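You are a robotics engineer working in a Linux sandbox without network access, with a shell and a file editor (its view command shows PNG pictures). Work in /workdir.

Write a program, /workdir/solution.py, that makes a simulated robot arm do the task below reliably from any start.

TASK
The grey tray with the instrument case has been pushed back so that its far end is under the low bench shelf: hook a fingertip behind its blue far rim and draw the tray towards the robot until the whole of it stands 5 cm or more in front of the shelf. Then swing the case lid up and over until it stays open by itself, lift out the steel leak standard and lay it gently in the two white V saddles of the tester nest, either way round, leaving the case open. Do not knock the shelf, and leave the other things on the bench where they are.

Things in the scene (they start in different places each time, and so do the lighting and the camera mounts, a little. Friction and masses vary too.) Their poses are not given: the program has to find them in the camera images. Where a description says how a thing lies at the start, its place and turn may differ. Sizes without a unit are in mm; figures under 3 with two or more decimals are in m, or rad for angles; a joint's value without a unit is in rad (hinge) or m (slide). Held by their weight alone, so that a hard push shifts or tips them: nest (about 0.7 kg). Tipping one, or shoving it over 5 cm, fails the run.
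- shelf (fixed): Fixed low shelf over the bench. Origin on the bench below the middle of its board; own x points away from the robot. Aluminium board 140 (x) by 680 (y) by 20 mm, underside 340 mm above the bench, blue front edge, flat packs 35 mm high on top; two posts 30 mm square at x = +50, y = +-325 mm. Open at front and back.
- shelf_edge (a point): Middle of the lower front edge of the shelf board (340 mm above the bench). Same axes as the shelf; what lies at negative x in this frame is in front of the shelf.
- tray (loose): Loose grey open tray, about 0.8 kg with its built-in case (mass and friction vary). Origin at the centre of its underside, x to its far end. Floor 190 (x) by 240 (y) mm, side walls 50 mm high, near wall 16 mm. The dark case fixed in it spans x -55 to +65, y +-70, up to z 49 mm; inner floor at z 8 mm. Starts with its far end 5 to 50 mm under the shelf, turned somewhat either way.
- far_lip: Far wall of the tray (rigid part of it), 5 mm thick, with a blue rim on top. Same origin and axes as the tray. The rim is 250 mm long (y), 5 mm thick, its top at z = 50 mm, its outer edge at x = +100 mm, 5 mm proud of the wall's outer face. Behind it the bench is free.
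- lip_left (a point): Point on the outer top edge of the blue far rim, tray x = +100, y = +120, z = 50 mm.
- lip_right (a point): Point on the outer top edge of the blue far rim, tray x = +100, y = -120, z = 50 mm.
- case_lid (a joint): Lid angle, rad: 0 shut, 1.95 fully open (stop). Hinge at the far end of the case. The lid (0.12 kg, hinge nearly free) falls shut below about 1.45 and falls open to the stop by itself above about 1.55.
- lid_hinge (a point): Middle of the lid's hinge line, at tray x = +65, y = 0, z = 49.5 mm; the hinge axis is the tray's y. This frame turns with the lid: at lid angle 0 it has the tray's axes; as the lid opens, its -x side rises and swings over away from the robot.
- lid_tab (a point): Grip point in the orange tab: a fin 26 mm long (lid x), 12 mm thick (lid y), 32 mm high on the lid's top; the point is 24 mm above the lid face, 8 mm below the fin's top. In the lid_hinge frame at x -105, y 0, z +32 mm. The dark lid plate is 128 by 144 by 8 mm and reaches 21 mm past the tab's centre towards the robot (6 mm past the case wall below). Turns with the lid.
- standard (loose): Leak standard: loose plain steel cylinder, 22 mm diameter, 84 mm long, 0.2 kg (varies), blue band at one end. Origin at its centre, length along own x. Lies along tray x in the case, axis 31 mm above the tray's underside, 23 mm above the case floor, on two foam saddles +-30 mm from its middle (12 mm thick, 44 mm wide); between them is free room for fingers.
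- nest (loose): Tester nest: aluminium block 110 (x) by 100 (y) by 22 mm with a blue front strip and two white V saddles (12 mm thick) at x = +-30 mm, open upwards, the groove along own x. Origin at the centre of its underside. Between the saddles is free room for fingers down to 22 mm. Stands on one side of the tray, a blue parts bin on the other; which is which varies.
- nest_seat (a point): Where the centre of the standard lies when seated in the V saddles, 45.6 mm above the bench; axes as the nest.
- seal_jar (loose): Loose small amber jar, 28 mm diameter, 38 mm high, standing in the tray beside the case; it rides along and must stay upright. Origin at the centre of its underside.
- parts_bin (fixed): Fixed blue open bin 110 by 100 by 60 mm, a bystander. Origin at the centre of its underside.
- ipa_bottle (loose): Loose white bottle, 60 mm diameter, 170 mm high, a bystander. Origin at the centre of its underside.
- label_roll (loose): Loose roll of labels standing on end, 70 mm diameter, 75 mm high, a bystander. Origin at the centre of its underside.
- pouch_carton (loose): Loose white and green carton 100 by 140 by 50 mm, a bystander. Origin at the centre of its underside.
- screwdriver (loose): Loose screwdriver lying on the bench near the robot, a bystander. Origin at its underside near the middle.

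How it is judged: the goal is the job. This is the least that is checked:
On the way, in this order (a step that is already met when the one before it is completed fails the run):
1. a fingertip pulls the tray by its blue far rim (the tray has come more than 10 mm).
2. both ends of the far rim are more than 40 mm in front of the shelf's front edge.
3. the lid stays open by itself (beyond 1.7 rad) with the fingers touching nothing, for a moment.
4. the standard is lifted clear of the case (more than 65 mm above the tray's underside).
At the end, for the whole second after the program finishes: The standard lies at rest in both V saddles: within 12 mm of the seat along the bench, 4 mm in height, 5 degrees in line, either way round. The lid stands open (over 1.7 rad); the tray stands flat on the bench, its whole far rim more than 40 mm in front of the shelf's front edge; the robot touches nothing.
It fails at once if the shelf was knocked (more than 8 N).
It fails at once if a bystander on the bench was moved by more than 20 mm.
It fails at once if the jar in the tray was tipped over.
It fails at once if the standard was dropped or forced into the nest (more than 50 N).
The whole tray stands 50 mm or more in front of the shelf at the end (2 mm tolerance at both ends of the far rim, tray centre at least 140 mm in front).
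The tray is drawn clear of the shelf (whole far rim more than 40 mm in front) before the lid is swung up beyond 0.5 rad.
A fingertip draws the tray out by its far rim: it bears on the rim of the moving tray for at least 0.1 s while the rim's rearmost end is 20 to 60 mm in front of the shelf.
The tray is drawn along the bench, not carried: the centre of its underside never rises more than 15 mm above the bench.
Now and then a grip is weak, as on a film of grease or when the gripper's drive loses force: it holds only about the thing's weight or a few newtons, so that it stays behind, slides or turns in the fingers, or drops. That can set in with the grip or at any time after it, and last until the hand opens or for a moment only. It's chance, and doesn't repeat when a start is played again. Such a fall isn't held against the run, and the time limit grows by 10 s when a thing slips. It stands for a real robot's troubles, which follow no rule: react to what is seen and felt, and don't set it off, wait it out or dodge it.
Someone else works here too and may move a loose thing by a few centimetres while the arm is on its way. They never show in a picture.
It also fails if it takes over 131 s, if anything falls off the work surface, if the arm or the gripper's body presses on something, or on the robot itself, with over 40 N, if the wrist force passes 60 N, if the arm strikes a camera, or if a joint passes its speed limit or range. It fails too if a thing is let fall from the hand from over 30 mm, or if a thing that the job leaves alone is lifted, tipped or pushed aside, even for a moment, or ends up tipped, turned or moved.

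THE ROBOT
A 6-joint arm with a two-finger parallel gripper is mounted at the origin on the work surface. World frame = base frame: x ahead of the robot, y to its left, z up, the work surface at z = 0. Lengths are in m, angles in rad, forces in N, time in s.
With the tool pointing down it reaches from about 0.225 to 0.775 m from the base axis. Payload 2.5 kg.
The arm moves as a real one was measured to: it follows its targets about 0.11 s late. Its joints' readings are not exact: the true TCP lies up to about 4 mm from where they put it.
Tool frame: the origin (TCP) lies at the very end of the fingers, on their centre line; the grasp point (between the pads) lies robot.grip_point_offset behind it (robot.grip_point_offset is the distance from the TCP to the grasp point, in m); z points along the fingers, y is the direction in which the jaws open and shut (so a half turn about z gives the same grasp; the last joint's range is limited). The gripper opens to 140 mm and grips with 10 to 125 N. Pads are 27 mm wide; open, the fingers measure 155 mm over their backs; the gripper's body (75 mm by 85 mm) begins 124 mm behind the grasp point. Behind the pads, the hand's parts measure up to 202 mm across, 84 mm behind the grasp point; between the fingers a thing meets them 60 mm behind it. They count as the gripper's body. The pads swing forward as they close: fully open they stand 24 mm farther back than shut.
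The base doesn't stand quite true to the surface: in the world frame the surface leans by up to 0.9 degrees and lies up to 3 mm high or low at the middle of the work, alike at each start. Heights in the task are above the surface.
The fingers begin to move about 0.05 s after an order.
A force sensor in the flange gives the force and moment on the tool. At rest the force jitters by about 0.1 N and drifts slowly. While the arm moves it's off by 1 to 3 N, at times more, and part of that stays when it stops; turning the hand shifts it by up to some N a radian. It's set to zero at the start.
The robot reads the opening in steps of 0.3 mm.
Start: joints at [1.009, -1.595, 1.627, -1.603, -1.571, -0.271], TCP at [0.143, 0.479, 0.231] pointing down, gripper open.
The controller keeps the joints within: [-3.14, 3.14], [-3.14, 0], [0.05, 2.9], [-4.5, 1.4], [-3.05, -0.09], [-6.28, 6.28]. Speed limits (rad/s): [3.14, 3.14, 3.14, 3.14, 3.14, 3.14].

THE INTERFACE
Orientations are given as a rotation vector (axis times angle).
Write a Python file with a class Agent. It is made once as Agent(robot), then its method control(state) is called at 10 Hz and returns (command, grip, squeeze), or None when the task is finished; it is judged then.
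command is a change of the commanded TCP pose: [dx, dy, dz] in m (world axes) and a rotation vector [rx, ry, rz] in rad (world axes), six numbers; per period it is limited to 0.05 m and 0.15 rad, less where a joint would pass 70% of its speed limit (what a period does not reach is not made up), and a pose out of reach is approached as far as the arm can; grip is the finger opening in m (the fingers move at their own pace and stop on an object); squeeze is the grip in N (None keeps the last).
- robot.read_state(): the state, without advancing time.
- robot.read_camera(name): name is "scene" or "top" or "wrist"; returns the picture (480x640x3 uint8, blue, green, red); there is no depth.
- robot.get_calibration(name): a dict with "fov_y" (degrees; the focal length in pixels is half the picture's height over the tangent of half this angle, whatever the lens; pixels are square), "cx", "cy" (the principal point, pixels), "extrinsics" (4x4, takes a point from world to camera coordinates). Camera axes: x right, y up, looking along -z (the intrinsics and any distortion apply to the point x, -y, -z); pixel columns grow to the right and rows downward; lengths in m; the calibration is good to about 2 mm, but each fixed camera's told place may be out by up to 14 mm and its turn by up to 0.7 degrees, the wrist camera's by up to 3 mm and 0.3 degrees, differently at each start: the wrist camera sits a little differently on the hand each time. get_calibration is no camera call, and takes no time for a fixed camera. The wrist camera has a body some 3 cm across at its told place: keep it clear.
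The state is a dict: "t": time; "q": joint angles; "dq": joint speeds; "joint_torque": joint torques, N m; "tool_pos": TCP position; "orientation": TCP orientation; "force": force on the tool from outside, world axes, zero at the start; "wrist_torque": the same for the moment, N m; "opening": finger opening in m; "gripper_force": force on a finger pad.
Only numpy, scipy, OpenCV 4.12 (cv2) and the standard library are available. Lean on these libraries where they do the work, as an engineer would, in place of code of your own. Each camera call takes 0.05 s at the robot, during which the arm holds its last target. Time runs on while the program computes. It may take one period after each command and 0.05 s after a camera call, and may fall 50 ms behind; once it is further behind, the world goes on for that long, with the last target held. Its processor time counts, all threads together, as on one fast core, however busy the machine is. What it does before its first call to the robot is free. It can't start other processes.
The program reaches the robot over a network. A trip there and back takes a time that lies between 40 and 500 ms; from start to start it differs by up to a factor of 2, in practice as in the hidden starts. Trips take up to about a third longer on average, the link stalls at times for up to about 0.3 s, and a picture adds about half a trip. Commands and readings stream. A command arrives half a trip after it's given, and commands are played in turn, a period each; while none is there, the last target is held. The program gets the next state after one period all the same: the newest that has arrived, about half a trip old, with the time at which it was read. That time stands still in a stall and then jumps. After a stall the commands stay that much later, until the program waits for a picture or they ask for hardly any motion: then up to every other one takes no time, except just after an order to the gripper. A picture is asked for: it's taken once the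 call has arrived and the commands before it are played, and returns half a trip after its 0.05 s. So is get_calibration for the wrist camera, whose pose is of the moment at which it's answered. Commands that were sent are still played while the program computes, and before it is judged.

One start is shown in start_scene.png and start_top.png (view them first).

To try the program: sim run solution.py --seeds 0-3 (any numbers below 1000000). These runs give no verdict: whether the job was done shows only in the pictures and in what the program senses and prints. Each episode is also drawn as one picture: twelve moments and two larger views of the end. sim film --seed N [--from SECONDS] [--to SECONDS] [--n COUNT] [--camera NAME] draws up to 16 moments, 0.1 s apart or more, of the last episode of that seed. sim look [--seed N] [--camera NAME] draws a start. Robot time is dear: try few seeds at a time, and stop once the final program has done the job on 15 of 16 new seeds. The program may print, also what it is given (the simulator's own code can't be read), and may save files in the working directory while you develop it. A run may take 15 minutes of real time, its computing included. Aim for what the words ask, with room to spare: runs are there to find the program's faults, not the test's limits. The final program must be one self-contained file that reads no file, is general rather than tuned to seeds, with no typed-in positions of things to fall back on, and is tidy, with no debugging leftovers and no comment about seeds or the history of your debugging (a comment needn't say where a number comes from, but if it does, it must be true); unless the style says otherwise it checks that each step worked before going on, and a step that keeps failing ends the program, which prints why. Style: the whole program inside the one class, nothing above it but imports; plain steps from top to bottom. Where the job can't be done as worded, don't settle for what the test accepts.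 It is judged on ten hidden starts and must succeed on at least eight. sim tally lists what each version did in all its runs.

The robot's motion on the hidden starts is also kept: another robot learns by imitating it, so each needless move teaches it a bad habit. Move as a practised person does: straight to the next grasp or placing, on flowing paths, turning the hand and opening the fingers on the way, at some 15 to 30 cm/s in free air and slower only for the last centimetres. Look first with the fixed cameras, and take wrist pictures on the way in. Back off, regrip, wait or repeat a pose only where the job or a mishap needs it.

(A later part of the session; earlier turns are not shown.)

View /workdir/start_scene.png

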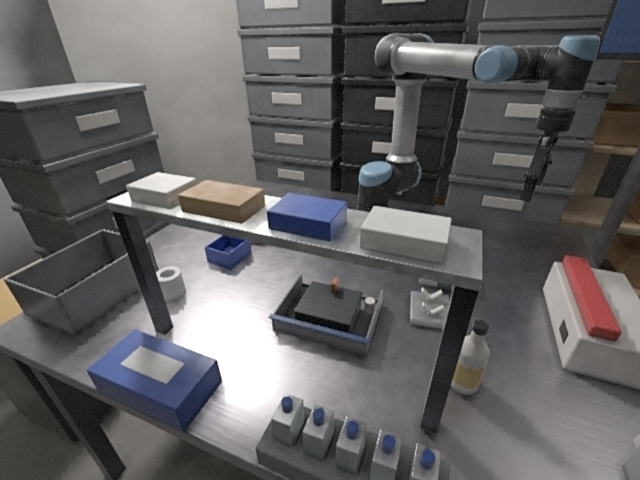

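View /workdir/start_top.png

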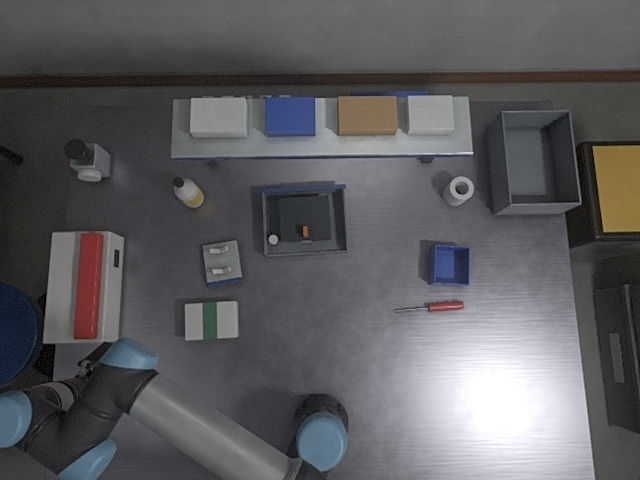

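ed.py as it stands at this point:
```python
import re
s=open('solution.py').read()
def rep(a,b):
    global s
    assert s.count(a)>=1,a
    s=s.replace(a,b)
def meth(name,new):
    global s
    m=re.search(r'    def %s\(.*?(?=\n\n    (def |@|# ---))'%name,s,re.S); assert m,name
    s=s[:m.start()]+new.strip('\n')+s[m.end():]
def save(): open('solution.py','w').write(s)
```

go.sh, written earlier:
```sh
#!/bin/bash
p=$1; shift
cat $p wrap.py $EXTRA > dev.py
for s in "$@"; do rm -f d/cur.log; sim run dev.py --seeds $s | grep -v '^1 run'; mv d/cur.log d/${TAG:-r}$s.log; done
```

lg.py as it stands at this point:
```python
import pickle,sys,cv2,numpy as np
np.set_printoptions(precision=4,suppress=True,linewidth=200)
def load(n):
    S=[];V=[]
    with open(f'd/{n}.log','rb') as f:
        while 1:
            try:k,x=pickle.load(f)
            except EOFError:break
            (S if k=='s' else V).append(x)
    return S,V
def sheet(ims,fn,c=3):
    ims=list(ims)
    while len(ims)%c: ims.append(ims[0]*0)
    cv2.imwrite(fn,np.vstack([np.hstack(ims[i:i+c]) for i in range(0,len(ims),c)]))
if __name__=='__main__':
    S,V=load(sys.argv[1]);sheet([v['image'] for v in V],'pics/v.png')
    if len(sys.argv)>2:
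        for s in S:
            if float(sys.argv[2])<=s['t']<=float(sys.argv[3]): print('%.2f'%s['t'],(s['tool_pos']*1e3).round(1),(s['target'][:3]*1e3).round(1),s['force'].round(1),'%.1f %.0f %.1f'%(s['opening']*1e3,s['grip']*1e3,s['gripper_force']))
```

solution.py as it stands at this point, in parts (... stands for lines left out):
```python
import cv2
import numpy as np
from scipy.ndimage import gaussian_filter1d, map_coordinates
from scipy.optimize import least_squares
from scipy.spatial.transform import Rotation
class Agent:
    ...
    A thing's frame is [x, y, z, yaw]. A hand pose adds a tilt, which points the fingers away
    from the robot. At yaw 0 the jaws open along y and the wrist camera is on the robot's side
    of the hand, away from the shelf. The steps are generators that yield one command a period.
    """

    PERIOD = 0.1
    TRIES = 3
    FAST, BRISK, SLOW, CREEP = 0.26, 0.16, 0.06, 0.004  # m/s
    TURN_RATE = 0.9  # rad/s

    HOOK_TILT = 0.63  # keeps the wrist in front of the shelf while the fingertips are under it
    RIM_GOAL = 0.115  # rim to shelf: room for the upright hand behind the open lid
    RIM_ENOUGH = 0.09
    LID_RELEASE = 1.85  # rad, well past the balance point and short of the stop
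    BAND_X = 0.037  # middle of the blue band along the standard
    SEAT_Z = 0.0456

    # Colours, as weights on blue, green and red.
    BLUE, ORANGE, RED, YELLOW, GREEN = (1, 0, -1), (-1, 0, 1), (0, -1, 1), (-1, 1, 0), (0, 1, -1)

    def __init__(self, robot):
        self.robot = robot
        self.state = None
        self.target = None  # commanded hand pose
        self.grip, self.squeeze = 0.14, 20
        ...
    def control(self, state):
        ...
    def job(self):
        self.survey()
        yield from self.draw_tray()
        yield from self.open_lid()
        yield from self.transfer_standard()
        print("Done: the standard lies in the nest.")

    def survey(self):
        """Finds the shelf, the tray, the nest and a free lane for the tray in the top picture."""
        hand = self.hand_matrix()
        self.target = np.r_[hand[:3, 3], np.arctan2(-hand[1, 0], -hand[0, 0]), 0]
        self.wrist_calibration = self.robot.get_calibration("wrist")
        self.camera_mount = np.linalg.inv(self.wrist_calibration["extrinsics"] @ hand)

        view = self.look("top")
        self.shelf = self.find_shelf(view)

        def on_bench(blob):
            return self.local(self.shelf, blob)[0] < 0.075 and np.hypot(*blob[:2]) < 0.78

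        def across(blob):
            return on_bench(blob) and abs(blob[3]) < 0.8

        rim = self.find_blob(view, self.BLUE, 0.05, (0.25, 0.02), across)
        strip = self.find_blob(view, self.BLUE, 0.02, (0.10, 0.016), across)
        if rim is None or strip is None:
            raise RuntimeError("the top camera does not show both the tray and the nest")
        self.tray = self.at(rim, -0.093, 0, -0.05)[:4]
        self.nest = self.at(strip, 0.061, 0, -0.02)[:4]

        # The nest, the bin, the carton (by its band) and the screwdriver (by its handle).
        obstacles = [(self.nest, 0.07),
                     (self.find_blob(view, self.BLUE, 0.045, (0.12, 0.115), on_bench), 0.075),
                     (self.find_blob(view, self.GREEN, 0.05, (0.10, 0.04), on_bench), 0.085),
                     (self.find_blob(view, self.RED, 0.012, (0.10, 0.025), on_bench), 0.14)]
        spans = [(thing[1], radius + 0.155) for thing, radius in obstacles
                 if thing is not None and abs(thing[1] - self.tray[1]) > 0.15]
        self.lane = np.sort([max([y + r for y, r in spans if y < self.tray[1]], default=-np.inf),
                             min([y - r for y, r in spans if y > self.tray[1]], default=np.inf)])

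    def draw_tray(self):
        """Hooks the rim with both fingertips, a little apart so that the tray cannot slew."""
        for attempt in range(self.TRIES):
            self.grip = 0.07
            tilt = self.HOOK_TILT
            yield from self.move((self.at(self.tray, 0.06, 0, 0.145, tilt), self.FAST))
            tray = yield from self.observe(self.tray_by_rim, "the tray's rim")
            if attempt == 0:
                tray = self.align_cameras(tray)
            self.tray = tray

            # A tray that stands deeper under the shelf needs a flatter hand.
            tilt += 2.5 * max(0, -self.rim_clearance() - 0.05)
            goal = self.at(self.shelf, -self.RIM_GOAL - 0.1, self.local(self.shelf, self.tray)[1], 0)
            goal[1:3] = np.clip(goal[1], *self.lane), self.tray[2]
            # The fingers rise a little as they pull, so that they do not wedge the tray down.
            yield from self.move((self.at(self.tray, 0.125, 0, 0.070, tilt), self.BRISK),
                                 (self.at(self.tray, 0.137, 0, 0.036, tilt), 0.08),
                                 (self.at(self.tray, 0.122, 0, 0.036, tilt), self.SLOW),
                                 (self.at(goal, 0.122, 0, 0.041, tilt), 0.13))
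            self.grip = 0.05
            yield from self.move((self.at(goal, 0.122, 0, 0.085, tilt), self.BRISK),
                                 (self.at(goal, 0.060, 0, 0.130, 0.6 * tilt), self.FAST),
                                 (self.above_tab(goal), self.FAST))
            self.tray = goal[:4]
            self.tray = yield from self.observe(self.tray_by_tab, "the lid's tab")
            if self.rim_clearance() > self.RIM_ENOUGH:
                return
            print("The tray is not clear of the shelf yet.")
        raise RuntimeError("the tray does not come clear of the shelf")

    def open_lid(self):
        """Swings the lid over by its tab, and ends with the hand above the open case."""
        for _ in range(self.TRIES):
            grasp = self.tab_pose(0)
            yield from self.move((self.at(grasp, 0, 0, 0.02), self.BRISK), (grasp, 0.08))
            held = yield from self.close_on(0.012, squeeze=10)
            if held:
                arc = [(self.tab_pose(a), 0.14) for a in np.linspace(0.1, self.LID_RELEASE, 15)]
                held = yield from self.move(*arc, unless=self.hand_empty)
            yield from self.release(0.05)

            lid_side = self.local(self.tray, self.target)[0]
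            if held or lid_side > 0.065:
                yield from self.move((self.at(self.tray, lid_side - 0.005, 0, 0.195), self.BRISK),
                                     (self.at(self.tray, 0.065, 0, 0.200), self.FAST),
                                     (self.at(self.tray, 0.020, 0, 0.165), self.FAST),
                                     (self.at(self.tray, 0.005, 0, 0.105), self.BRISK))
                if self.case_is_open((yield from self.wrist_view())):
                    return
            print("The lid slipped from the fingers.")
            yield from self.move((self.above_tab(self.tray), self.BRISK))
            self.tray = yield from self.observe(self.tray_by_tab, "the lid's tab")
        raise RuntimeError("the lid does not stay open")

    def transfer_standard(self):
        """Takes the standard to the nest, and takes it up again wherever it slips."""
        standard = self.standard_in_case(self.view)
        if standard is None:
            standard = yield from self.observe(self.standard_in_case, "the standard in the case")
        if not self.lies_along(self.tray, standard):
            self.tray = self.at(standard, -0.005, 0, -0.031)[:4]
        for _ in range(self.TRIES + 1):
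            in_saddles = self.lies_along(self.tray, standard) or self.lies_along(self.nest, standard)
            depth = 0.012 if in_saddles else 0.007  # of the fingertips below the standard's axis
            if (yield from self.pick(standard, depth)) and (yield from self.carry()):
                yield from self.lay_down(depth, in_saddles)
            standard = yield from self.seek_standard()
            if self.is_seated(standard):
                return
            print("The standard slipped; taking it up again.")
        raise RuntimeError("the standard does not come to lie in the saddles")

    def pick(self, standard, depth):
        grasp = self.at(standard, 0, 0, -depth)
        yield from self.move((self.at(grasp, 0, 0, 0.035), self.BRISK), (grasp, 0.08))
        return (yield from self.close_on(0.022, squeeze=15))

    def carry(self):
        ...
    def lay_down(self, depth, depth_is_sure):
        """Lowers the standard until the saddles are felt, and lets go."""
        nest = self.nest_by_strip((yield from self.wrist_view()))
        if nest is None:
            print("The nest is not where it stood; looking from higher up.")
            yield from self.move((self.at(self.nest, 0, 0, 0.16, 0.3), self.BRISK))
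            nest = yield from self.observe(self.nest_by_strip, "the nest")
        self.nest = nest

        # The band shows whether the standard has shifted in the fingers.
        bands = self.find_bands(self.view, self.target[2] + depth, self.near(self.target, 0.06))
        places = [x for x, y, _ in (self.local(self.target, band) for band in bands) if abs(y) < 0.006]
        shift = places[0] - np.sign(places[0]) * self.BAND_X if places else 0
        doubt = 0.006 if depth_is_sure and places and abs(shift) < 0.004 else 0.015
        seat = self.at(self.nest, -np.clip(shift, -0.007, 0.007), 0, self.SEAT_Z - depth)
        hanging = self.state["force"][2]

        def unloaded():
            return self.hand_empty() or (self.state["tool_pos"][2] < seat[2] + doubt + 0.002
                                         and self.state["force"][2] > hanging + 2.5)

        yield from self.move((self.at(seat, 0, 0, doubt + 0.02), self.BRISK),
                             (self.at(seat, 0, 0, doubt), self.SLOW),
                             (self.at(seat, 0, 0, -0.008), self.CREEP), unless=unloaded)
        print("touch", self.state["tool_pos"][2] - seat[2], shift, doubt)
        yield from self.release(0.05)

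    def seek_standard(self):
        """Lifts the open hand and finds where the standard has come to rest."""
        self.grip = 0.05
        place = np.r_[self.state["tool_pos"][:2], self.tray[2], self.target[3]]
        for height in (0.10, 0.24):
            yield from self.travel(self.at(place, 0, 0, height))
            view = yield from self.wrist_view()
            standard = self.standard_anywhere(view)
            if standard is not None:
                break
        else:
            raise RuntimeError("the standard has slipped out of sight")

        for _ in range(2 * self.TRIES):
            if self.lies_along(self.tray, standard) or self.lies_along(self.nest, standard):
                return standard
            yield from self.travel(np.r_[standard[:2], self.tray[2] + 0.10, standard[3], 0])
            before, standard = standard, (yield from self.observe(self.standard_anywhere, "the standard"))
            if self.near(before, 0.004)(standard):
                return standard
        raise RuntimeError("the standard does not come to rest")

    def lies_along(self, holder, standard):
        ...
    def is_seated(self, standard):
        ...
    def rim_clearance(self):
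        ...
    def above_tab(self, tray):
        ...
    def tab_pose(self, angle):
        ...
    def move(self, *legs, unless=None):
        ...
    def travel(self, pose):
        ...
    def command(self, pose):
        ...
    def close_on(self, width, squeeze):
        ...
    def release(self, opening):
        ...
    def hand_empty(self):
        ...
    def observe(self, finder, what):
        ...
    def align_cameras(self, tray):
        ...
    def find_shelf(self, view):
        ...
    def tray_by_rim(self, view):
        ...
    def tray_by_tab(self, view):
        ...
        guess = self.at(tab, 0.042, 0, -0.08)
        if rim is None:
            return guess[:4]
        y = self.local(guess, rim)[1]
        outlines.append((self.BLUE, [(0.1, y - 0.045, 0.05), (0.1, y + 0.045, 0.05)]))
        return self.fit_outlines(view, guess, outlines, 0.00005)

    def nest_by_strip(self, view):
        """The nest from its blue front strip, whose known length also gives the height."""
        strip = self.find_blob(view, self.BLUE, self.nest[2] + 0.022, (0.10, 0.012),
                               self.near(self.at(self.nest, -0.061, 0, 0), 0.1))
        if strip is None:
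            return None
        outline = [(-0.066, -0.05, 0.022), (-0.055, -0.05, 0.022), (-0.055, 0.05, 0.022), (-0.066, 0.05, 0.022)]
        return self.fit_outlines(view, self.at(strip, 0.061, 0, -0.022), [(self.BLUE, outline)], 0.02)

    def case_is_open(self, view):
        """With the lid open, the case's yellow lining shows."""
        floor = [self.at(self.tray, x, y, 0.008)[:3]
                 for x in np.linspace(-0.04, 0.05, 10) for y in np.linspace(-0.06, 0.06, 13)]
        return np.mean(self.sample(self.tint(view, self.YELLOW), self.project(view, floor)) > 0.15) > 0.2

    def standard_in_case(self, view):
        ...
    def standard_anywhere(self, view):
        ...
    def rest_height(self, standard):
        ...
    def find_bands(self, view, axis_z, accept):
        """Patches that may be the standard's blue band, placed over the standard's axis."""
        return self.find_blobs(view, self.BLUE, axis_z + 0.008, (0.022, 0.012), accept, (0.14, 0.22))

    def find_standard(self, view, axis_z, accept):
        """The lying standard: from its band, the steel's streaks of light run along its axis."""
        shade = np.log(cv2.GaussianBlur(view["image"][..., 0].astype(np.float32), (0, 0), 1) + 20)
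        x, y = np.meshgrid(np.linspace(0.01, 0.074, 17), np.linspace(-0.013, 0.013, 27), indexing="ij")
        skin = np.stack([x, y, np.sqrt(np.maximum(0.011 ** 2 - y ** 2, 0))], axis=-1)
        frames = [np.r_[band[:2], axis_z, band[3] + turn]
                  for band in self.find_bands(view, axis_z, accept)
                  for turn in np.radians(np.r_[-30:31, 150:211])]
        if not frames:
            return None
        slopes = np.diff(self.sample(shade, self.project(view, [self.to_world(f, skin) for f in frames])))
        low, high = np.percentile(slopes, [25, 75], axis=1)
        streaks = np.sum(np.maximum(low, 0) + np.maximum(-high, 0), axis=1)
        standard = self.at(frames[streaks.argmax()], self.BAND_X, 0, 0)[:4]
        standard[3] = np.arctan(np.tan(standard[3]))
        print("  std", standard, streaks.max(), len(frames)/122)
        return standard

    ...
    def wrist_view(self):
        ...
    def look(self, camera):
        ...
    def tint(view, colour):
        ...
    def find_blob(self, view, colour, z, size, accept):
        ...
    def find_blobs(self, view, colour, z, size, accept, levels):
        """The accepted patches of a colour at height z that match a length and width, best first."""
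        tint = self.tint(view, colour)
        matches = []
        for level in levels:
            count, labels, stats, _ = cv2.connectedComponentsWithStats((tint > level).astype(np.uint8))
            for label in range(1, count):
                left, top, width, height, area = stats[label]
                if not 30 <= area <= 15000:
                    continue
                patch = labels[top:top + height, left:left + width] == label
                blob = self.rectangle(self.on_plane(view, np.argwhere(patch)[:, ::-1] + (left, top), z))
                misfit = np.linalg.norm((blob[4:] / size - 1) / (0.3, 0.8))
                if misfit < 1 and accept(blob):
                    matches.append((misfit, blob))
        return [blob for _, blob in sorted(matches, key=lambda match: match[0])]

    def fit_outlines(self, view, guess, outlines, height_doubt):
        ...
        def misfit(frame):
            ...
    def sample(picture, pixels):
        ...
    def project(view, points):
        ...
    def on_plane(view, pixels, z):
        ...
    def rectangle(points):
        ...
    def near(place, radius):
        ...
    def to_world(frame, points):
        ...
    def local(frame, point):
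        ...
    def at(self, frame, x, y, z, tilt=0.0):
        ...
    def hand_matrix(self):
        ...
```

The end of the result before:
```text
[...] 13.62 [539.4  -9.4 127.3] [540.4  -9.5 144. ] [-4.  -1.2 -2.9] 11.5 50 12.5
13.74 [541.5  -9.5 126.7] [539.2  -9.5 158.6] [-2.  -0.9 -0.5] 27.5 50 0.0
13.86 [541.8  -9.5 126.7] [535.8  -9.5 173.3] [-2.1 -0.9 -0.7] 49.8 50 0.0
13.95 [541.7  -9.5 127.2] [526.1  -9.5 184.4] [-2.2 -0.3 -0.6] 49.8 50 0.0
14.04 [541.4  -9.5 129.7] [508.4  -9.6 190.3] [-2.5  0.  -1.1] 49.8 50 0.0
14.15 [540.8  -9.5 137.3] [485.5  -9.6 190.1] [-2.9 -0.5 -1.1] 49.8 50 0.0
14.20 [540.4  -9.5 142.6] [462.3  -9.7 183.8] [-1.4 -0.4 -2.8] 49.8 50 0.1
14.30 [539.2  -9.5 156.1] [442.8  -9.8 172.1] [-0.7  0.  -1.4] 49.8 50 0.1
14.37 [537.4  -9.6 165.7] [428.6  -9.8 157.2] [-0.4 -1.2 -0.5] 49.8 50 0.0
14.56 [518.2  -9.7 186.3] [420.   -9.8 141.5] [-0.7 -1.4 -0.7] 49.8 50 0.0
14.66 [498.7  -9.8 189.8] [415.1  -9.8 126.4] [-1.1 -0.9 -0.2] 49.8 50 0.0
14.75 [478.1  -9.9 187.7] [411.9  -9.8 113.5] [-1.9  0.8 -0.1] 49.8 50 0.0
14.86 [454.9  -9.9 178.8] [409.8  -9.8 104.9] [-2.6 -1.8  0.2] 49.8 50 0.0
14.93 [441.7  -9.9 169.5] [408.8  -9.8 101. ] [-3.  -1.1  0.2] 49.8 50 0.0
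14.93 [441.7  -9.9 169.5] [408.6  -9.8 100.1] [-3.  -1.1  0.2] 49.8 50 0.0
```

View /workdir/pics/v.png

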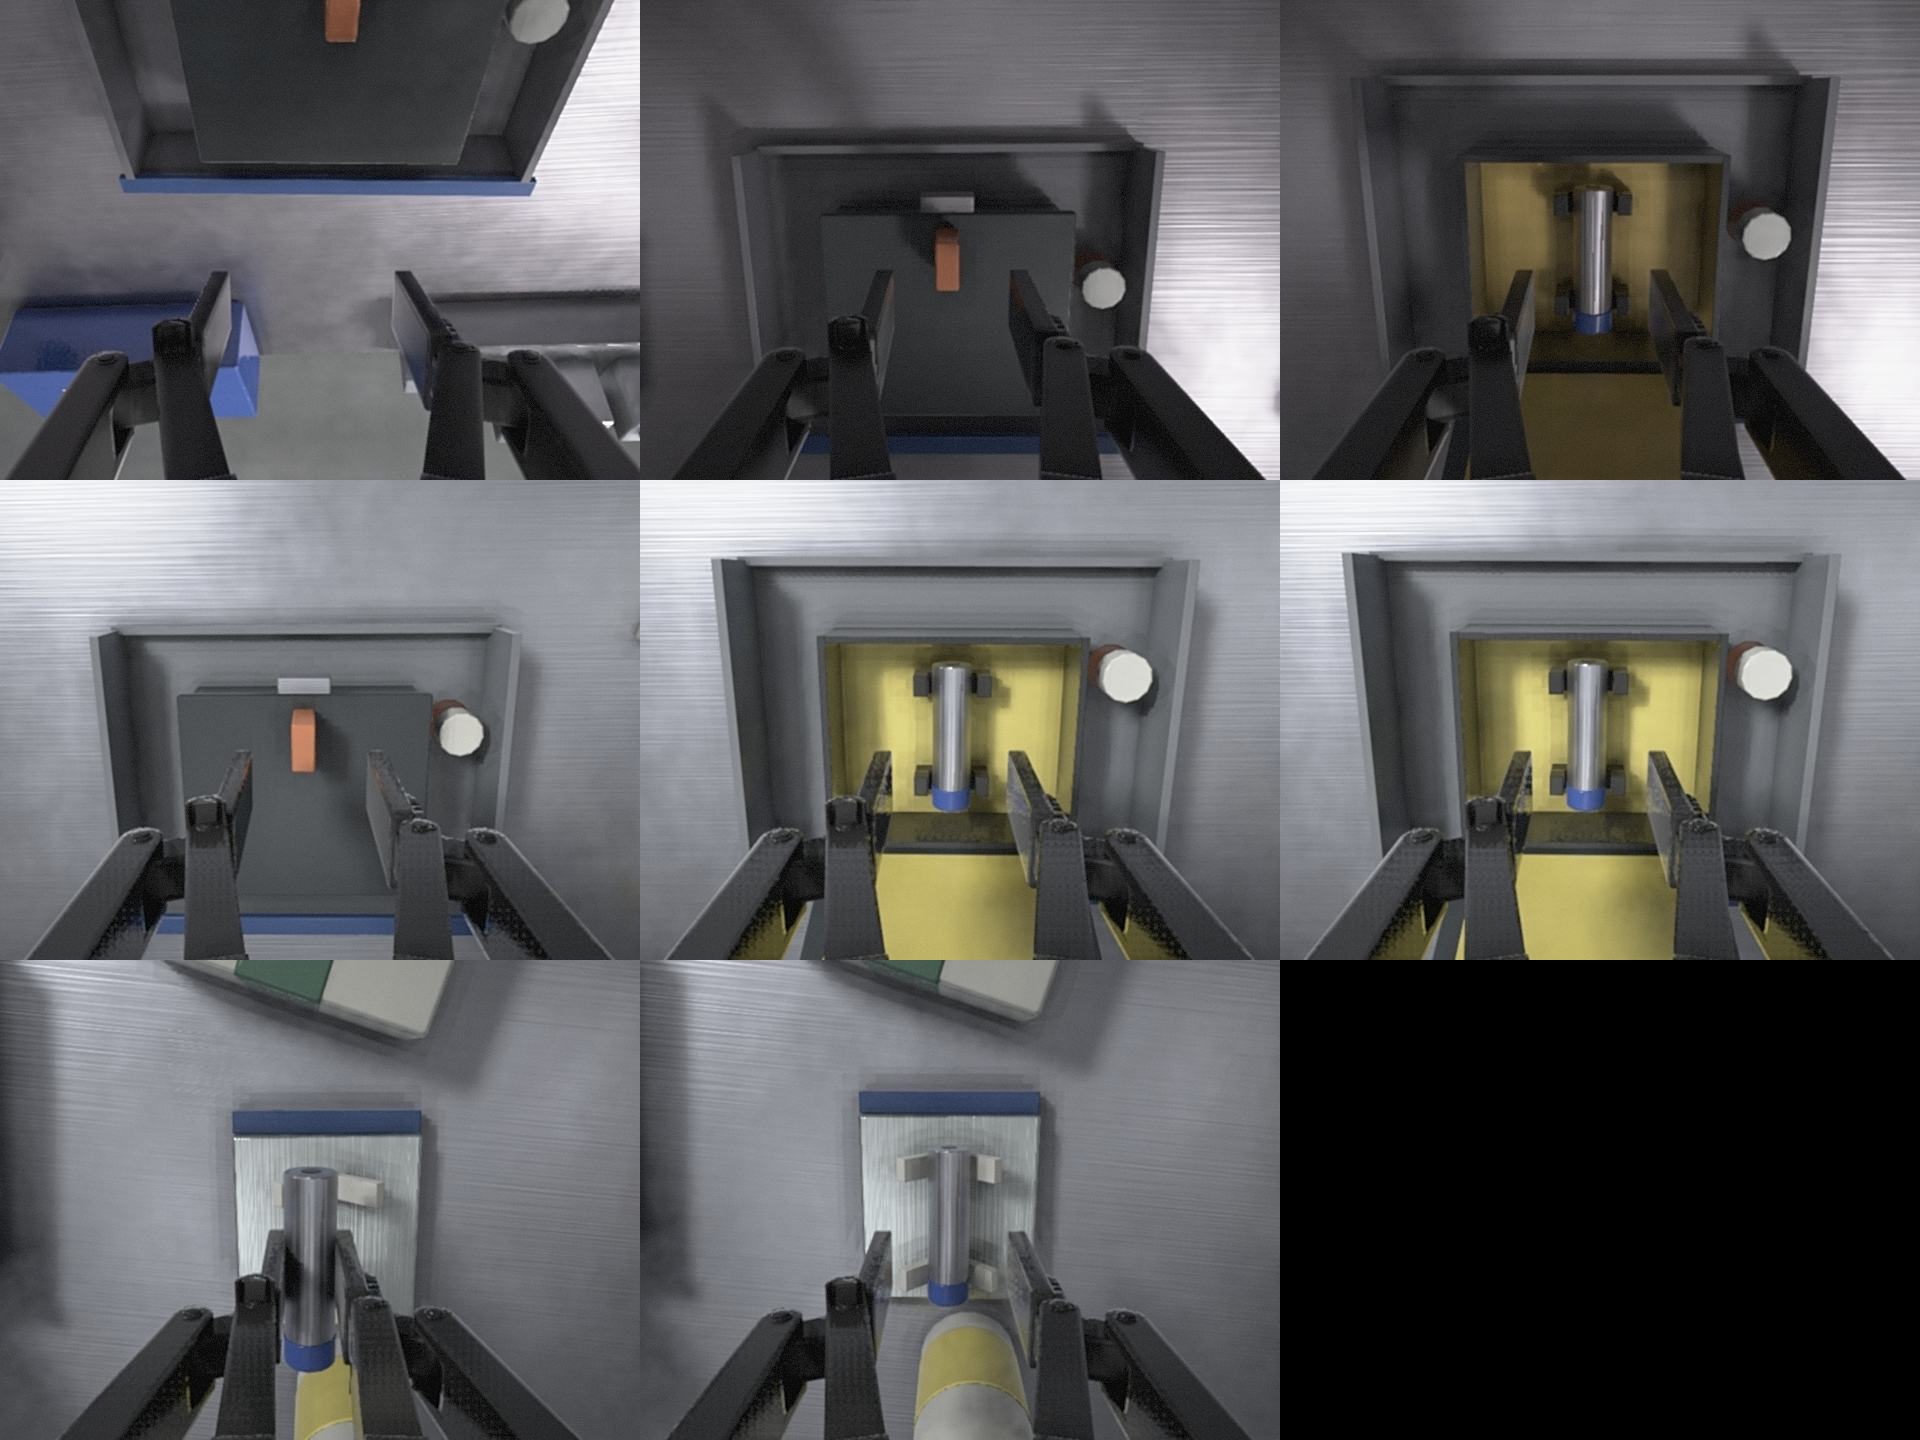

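```bash
cd /workdir; cat > g3.py <<'E'
from lg import *
from solution import *
A=Agent(None)
for n,i,z in(('r3',3,.034),('r2',3,.034),('r7',3,.034),('r8',3,.034),('r7',5,.044),('r8',6,.052)):
    v=load(n)[1][i];t=A.tint(v,A.BLUE);print(n,i,v['image'][325,312],t[325,312])
    for l in(.09,.14,.22):
        c,lab,st,_=cv2.connectedComponentsWithStats((t>l).astype(np.uint8))
        for k in range(1,c):
            if st[k,4]>100 and 270<st[k,0]<330: print('  ',l,st[k],A.rectangle(A.on_plane(v,np.argwhere(lab==k)[:,::-1],z)))
E
python3 g3.py
```

```text
r3 3 [78 49 41] 0.24512073
   0.09 [294 310  37  24 712] [ 0.4501 -0.0078  0.034   0.0046  0.021   0.0128]
   0.14 [294 311  23  23 390] [ 0.4504 -0.0118  0.034  -0.7008  0.0128  0.011 ]
   0.14 [320 311  10  21 185] [ 0.4497 -0.0005  0.034   1.4753  0.0119  0.0056]
   0.22 [295 313  19  19 287] [ 0.4505 -0.0123  0.034  -0.7377  0.011   0.0094]
   0.22 [322 313   7  18 101] [ 0.4499 -0.      0.034   1.4773  0.0104  0.0035]
r2 3 [105  64  53] 0.29880944
   0.09 [298 309  35  25 724] [ 0.4629 -0.041   0.034  -0.0091  0.0203  0.0133]
   0.14 [298 310  35  24 666] [ 0.463  -0.0411  0.034  -0.0044  0.0199  0.0124]
   0.22 [299 312  33  20 525] [ 0.4631 -0.0411  0.034   0.0084  0.0186  0.0105]
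r7 3 [152 105  92] 0.21826537
   0.09 [293 311  36  24 709] [0.4879 0.0899 0.034  0.0192 0.0208 0.0128]
   0.14 [293 312  36  22 642] [ 0.488   0.0898  0.034  -0.008   0.0201  0.0119]
   0.22 [294 313  34  20 496] [ 0.4881  0.0896  0.034  -0.0144  0.02    0.0104]
r8 3 [161 104  87] 0.2495999
   0.09 [289 302  41  29 754] [ 0.4877  0.0129  0.034  -0.1903  0.0221  0.0136]
   0.14 [290 303  39  28 672] [ 0.488   0.013   0.034  -0.1558  0.021   0.0127]
   0.22 [294 308  34  21 525] [ 0.4883  0.0132  0.034  -0.0515  0.0192  0.0105]
r7 5 [94 59 50] 0.25642642
   0.09 [288 310  42  26 812] [ 0.5444 -0.3369  0.044   0.395   0.0215  0.0131]
   0.14 [289 312  39  24 712] [ 0.5446 -0.3369  0.044   0.3889  0.0204  0.0119]
   0.22 [ 286  131  108   18 1569] [ 0.4445 -0.3557  0.044   0.3616  0.0513  0.0077]
   0.22 [291 314  35  21 588] [ 0.5448 -0.3368  0.044   0.3801  0.0194  0.0105]
r8 6 [78 54 47] 0.16584785
   0.09 [287 319  41  28 861] [0.5345 0.3296 0.052  0.0451 0.021  0.0133]
   0.14 [289 321  38  25 758] [0.5347 0.3297 0.052  0.0611 0.02   0.0122]
   0.22 [285 135  48  15 372] [0.4332 0.3202 0.052  0.071  0.0207 0.0062]
   0.22 [290 323  35  22 603] [0.5348 0.3295 0.052  0.0548 0.0186 0.0104]
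```

```bash
cd /workdir; cat > e2.py <<'E'
from ed import *
rep("BLUE, ORANGE, RED, YELLOW, GREEN = (1, 0, -1), (-1, 0, 1), (0, -1, 1), (-1, 1, 0), (0, 1, -1)","BLUE, ORANGE, RED, GREEN = (1, 0, -1), (-1, 0, 1), (0, -1, 1), (-0.5, 1, -0.5)")
rep('''        tint = self.tint(view, colour)
        matches''','''        glint = int(0.004 * view["focal"] / (view["pose"][2, 3] - z)) | 1  # pixels of glare to bridge
        tint = cv2.morphologyEx(self.tint(view, colour), cv2.MORPH_CLOSE, np.ones((glint, glint)))
        matches''')
rep("accept, (0.14, 0.22))","accept, (0.08, 0.12, 0.17))")
meth('nest_by_strip','''
    def nest_by_strip(self, view):
        """The nest from its blue front strip, whose known length also gives the height."""
        top = self.STRIP_Z
        strip = self.find_blob(view, self.BLUE, self.nest[2] + top, (0.10, 0.012),
                               self.near(self.at(self.nest, -0.061, 0, 0), 0.1))
        if strip is None:
            return None
        outline = [(-0.066, -0.05, top), (-0.055, -0.05, top), (-0.055, 0.05, top), (-0.066, 0.05, top)]
        return self.fit_outlines(view, self.at(strip, 0.061, 0, -top), [(self.BLUE, outline)], 0.02)
''')
rep("    SEAT_Z = 0.0456\n","    SEAT_Z = 0.0456\n    STRIP_Z = 0.0172  # top of the nest's blue strip\n")
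rep("self.BLUE, 0.02, (0.10, 0.016)","self.BLUE, self.STRIP_Z, (0.10, 0.016)")
rep("0.061, 0, -0.02)[:4]","0.061, 0, -self.STRIP_Z)[:4]")
meth('case_is_open','@@'); rep('@@\n\n','')
rep('''                if self.case_is_open((yield from self.wrist_view())):
                    return
''','''                view = yield from self.wrist_view()
                standard = self.find_standard(view, self.tray[2] + 0.031, self.near(self.tray, 0.08))
                if standard is not None:
                    return standard
''')
rep("its tab, and ends with the hand above the open case.","its tab. Returns the standard, which shows only if the lid stays open.")
rep('''        yield from self.open_lid()
        yield from self.transfer_standard()''','''        standard = yield from self.open_lid()
        yield from self.transfer_standard(standard)''')
rep("def transfer_standard(self):","def transfer_standard(self, standard):")
rep('''        standard = self.standard_in_case(self.view)
        if standard is None:
            standard = yield from self.observe(self.standard_in_case, "the standard in the case")
''','')
meth('standard_in_case','@@'); rep('@@\n\n','')
rep('''        doubt = 0.006 if depth_is_sure and places and abs(shift) < 0.004 else 0.015
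''','''        sure = depth_is_sure and places and abs(shift) < 0.002
        doubt, creep = (0.0012, 0.002) if sure else (0.012, 0.004)
''')
rep("FAST, BRISK, SLOW, CREEP = 0.26, 0.16, 0.06, 0.004","FAST, BRISK, SLOW = 0.26, 0.16, 0.07")
rep("), 0.08),\n","), self.SLOW),\n"); rep("(grasp, 0.08)","(grasp, self.SLOW)")
rep("seat[2] + doubt + 0.002","seat[2] + doubt + 0.004")
rep('''                             (self.at(seat, 0, 0, doubt), self.SLOW),
                             (self.at(seat, 0, 0, -0.008), self.CREEP)''','''                             (self.at(seat, 0, 0, doubt + 0.003), self.SLOW),
                             (self.at(seat, 0, 0, doubt), 0.02),
                             (self.at(seat, 0, 0, -0.007), creep)''')
rep('''        standard = self.at(frames[streaks''','''        if streaks.max() < 0.2:
            return None
        standard = self.at(frames[streaks''')
save()
E
python3 e2.py
cat > inj.tpl <<'E'
_B3=Agent
class Agent(_B3):
    _n=0; _ph=None; _k=0
    def carry(s):
        s._ph='carry'; s._k=0
        return (yield from super().carry())
    def open_lid(s):
        s._ph='lid'; s._k=0
        return (yield from super().open_lid())
    _plan=PLAN
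    def control(s,st):
        o=super().control(st); s._k+=1
        if o and s._plan.get(s._ph)==s._k: s._n=2; s._w={'lid':.018,'carry':.026}[s._ph]; s._plan.pop(s._ph); print('INJECT',st['t'],s.target)
        if o and s._n: s._n-=1; o=(o[0],s._w,o[2])
        return o
E
inj(){ sed "s/PLAN/$2/" inj.tpl > inj.py; TAG=i EXTRA=inj.py ./go.sh solution.py $1; }
inj 3 "{'lid':24,'carry':12}"; inj 4 "{'lid':31,'carry':21}"; inj 5 "{'carry':6}"
python3 -c "
from lg import *
sheet([v['image'] for n in ('i3','i4','i5') for v in load(n)[1][4:][-4:]],'pics/v.png',4)"
```

View /workdir/pics/v.png

```text
seed 3: stopped at 31.25 s: the force at the wrist passed 60 N (31.25 s, 0.24 s of it while the program computed)
  peaks (forces smoothed over 0.04 s; joint_speed as a share of its limit): {'wrist_N': 60.44, 'joint_speed': 0.59}; upsets: ['nest was moved 25 mm at 7.4 s']
  printed:
    shelf [ 0.6189 -0.0413  0.35   -0.0028] tray [ 0.5352 -0.0219  0.     -0.0791] nest [ 0.4423 -0.3131  0.     -0.1501] lane [-0.0767  0.07  ]
    4.6 tray_by_rim [ 0.5356 -0.0105 -0.0049 -0.0897] prior [ 0.5352 -0.0219  0.     -0.0791]
    backs [np.float64(0.040417), np.float64(-0.043167)]
    9.5 tray_by_tab [ 0.4037 -0.0101 -0.0049  0.0006] prior [ 0.404  -0.0088 -0.0049 -0.0028]
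    INJECT 11.8417 [ 0.4102 -0.0101  0.1284  0.0006  0.    ]
    The lid slipped from the fingers.
    16.5 tray_by_tab [ 0.406  -0.0099 -0.0049 -0.0078] prior [ 0.4037 -0.0101 -0.0049  0.0006]
      std [ 0.4157 -0.0078  0.0261 -0.0142] 2.046058416366577 3.0
    INJECT 25.8083 [ 0.4241 -0.15    0.1004 -0.0329  0.    ]
      std [ 0.4126 -0.2106  0.0261 -0.1522] 1.421102523803711 4.0
      std [ 0.4202 -0.2131  0.0055 -0.15  ] 1.4121508598327637 5.0
      std [ 0.4116 -0.2148  0.0261 -0.1485] 2.0624094009399414 3.0
      std [ 0.4198 -0.2161  0.0052 -0.1395] 2.0312986373901367 3.0
    29.8 standard_anywhere [ 0.4198 -0.2161  0.0052 -0.1395] prior [ 0.406  -0.0099 -0.0049 -0.0078]
    seated? [-0.019   0.0618  0.0119] 0.011 nest [ 0.4293 -0.28   -0.0067 -0.1504]
    The standard slipped; taking it up again.
seed 3 drawn, picture: /workdir/pics/film_19_3.png
seed 4: ran (38.71 s, 0.18 s of it while the program computed)
  peaks (forces smoothed over 0.04 s; joint_speed as a share of its limit): {'wrist_N': 6.31, 'joint_speed': 0.58}
  printed:
    shelf [ 0.651  -0.0419  0.35   -0.0171] tray [ 0.5807 -0.023   0.     -0.0885] nest [0.517  0.3282 0.     0.0574] lane [-0.0637  0.0862]
    4.7 tray_by_rim [ 0.5921 -0.0322 -0.007  -0.0823] prior [ 0.5807 -0.023   0.     -0.0885]
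    backs [np.float64(0.040867), np.float64(-0.043367)]
    10.0 tray_by_tab [ 0.4329 -0.0283 -0.007  -0.0067] prior [ 0.4362 -0.0283 -0.007  -0.0171]
    INJECT 12.9917 [ 0.5192 -0.0289  0.1433 -0.0067  0.    ]
    The lid slipped from the fingers.
    18.0 tray_by_tab [ 0.4411 -0.0273 -0.007  -0.009 ] prior [ 0.4329 -0.0283 -0.007  -0.0067]
      std [ 0.4544 -0.0249  0.024  -0.0264] 1.2146849632263184 3.0
    INJECT 28.0917 [0.5273 0.3162 0.0784 0.0563 0.    ]
    touch 0.04694491034382641 0 0.012
    nest [ 0.523   0.3256 -0.0026  0.0817] moved [-0.0056  0.0054  0.0045  0.0243]
      std [ 0.5111  0.0833  0.024  -0.0035] 0.4655437469482422 6.0
      std [ 0.5148  0.0753  0.009  -0.0035] 0.4552311897277832 6.0
    Stopped: the wrist camera does not show the standard.
seed 4 drawn, picture: /workdir/pics/film_20_4.png
seed 5: ran (36.43 s, 0.38 s of it while the program computed)
  peaks (forces smoothed over 0.04 s; joint_speed as a share of its limit): {'wrist_N': 11.71, 'joint_speed': 0.6}
  printed:
    shelf [ 0.6149  0.0717  0.35   -0.0117] tray [ 0.535   0.0678  0.     -0.1162] nest [ 0.4947 -0.3338  0.     -0.3091] lane [-0.1088  0.0231]
    4.6 tray_by_rim [ 0.5371  0.0714 -0.0072 -0.12  ] prior [ 0.535   0.0678  0.     -0.1162]
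    backs [np.float64(0.041767), np.float64(-0.043617)]
    9.6 tray_by_tab [ 0.3928  0.0351 -0.0072 -0.0751] prior [ 0.3999  0.0276 -0.0072 -0.0117]
      std [ 0.4082  0.0379  0.0238 -0.0854] 1.3613767623901367 3.0
    INJECT 18.2333 [ 0.4076  0.031   0.0727 -0.0848  0.    ]
      std [ 0.4787  0.1527  0.0238 -0.0812] 0.8960051536560059 5.0
      std [ 0.4927  0.1634  0.0038 -0.096 ] 0.7874960899353027 4.0
      std [ 0.4067  0.036   0.0238 -0.0874] 2.5035204887390137 9.0
      std [ 0.4067  0.036   0.0238 -0.0874] 2.5035204887390137 9.0
    23.4 standard_anywhere [ 0.4067  0.036   0.0238 -0.0874] prior [ 0.3928  0.0351 -0.0072 -0.0751]
    seated? [-0.197   0.3205  0.031 ] 0.222 nest [ 0.4969 -0.3292 -0.0072 -0.3091]
    The standard slipped; taking it up again.
    touch -0.0034312081447401242 0.0018291618269120277 0.0012
    nest [ 0.4988 -0.3355 -0.0099 -0.3085] moved [ 0.0018 -0.0063 -0.0027  0.0005]
      std [ 0.5025 -0.3359  0.0238 -0.3221] 0.8055405616760254 3.0
      std [ 0.4971 -0.3343  0.0359 -0.3247] 0.839148998260498 3.0
    seated? [-0.0016  0.0002  0.0456] -0.009 nest [ 0.4986 -0.335  -0.0097 -0.3161]
    Done: the standard lies in the nest.
seed 5 drawn, picture: /workdir/pics/film_21_5.png
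```

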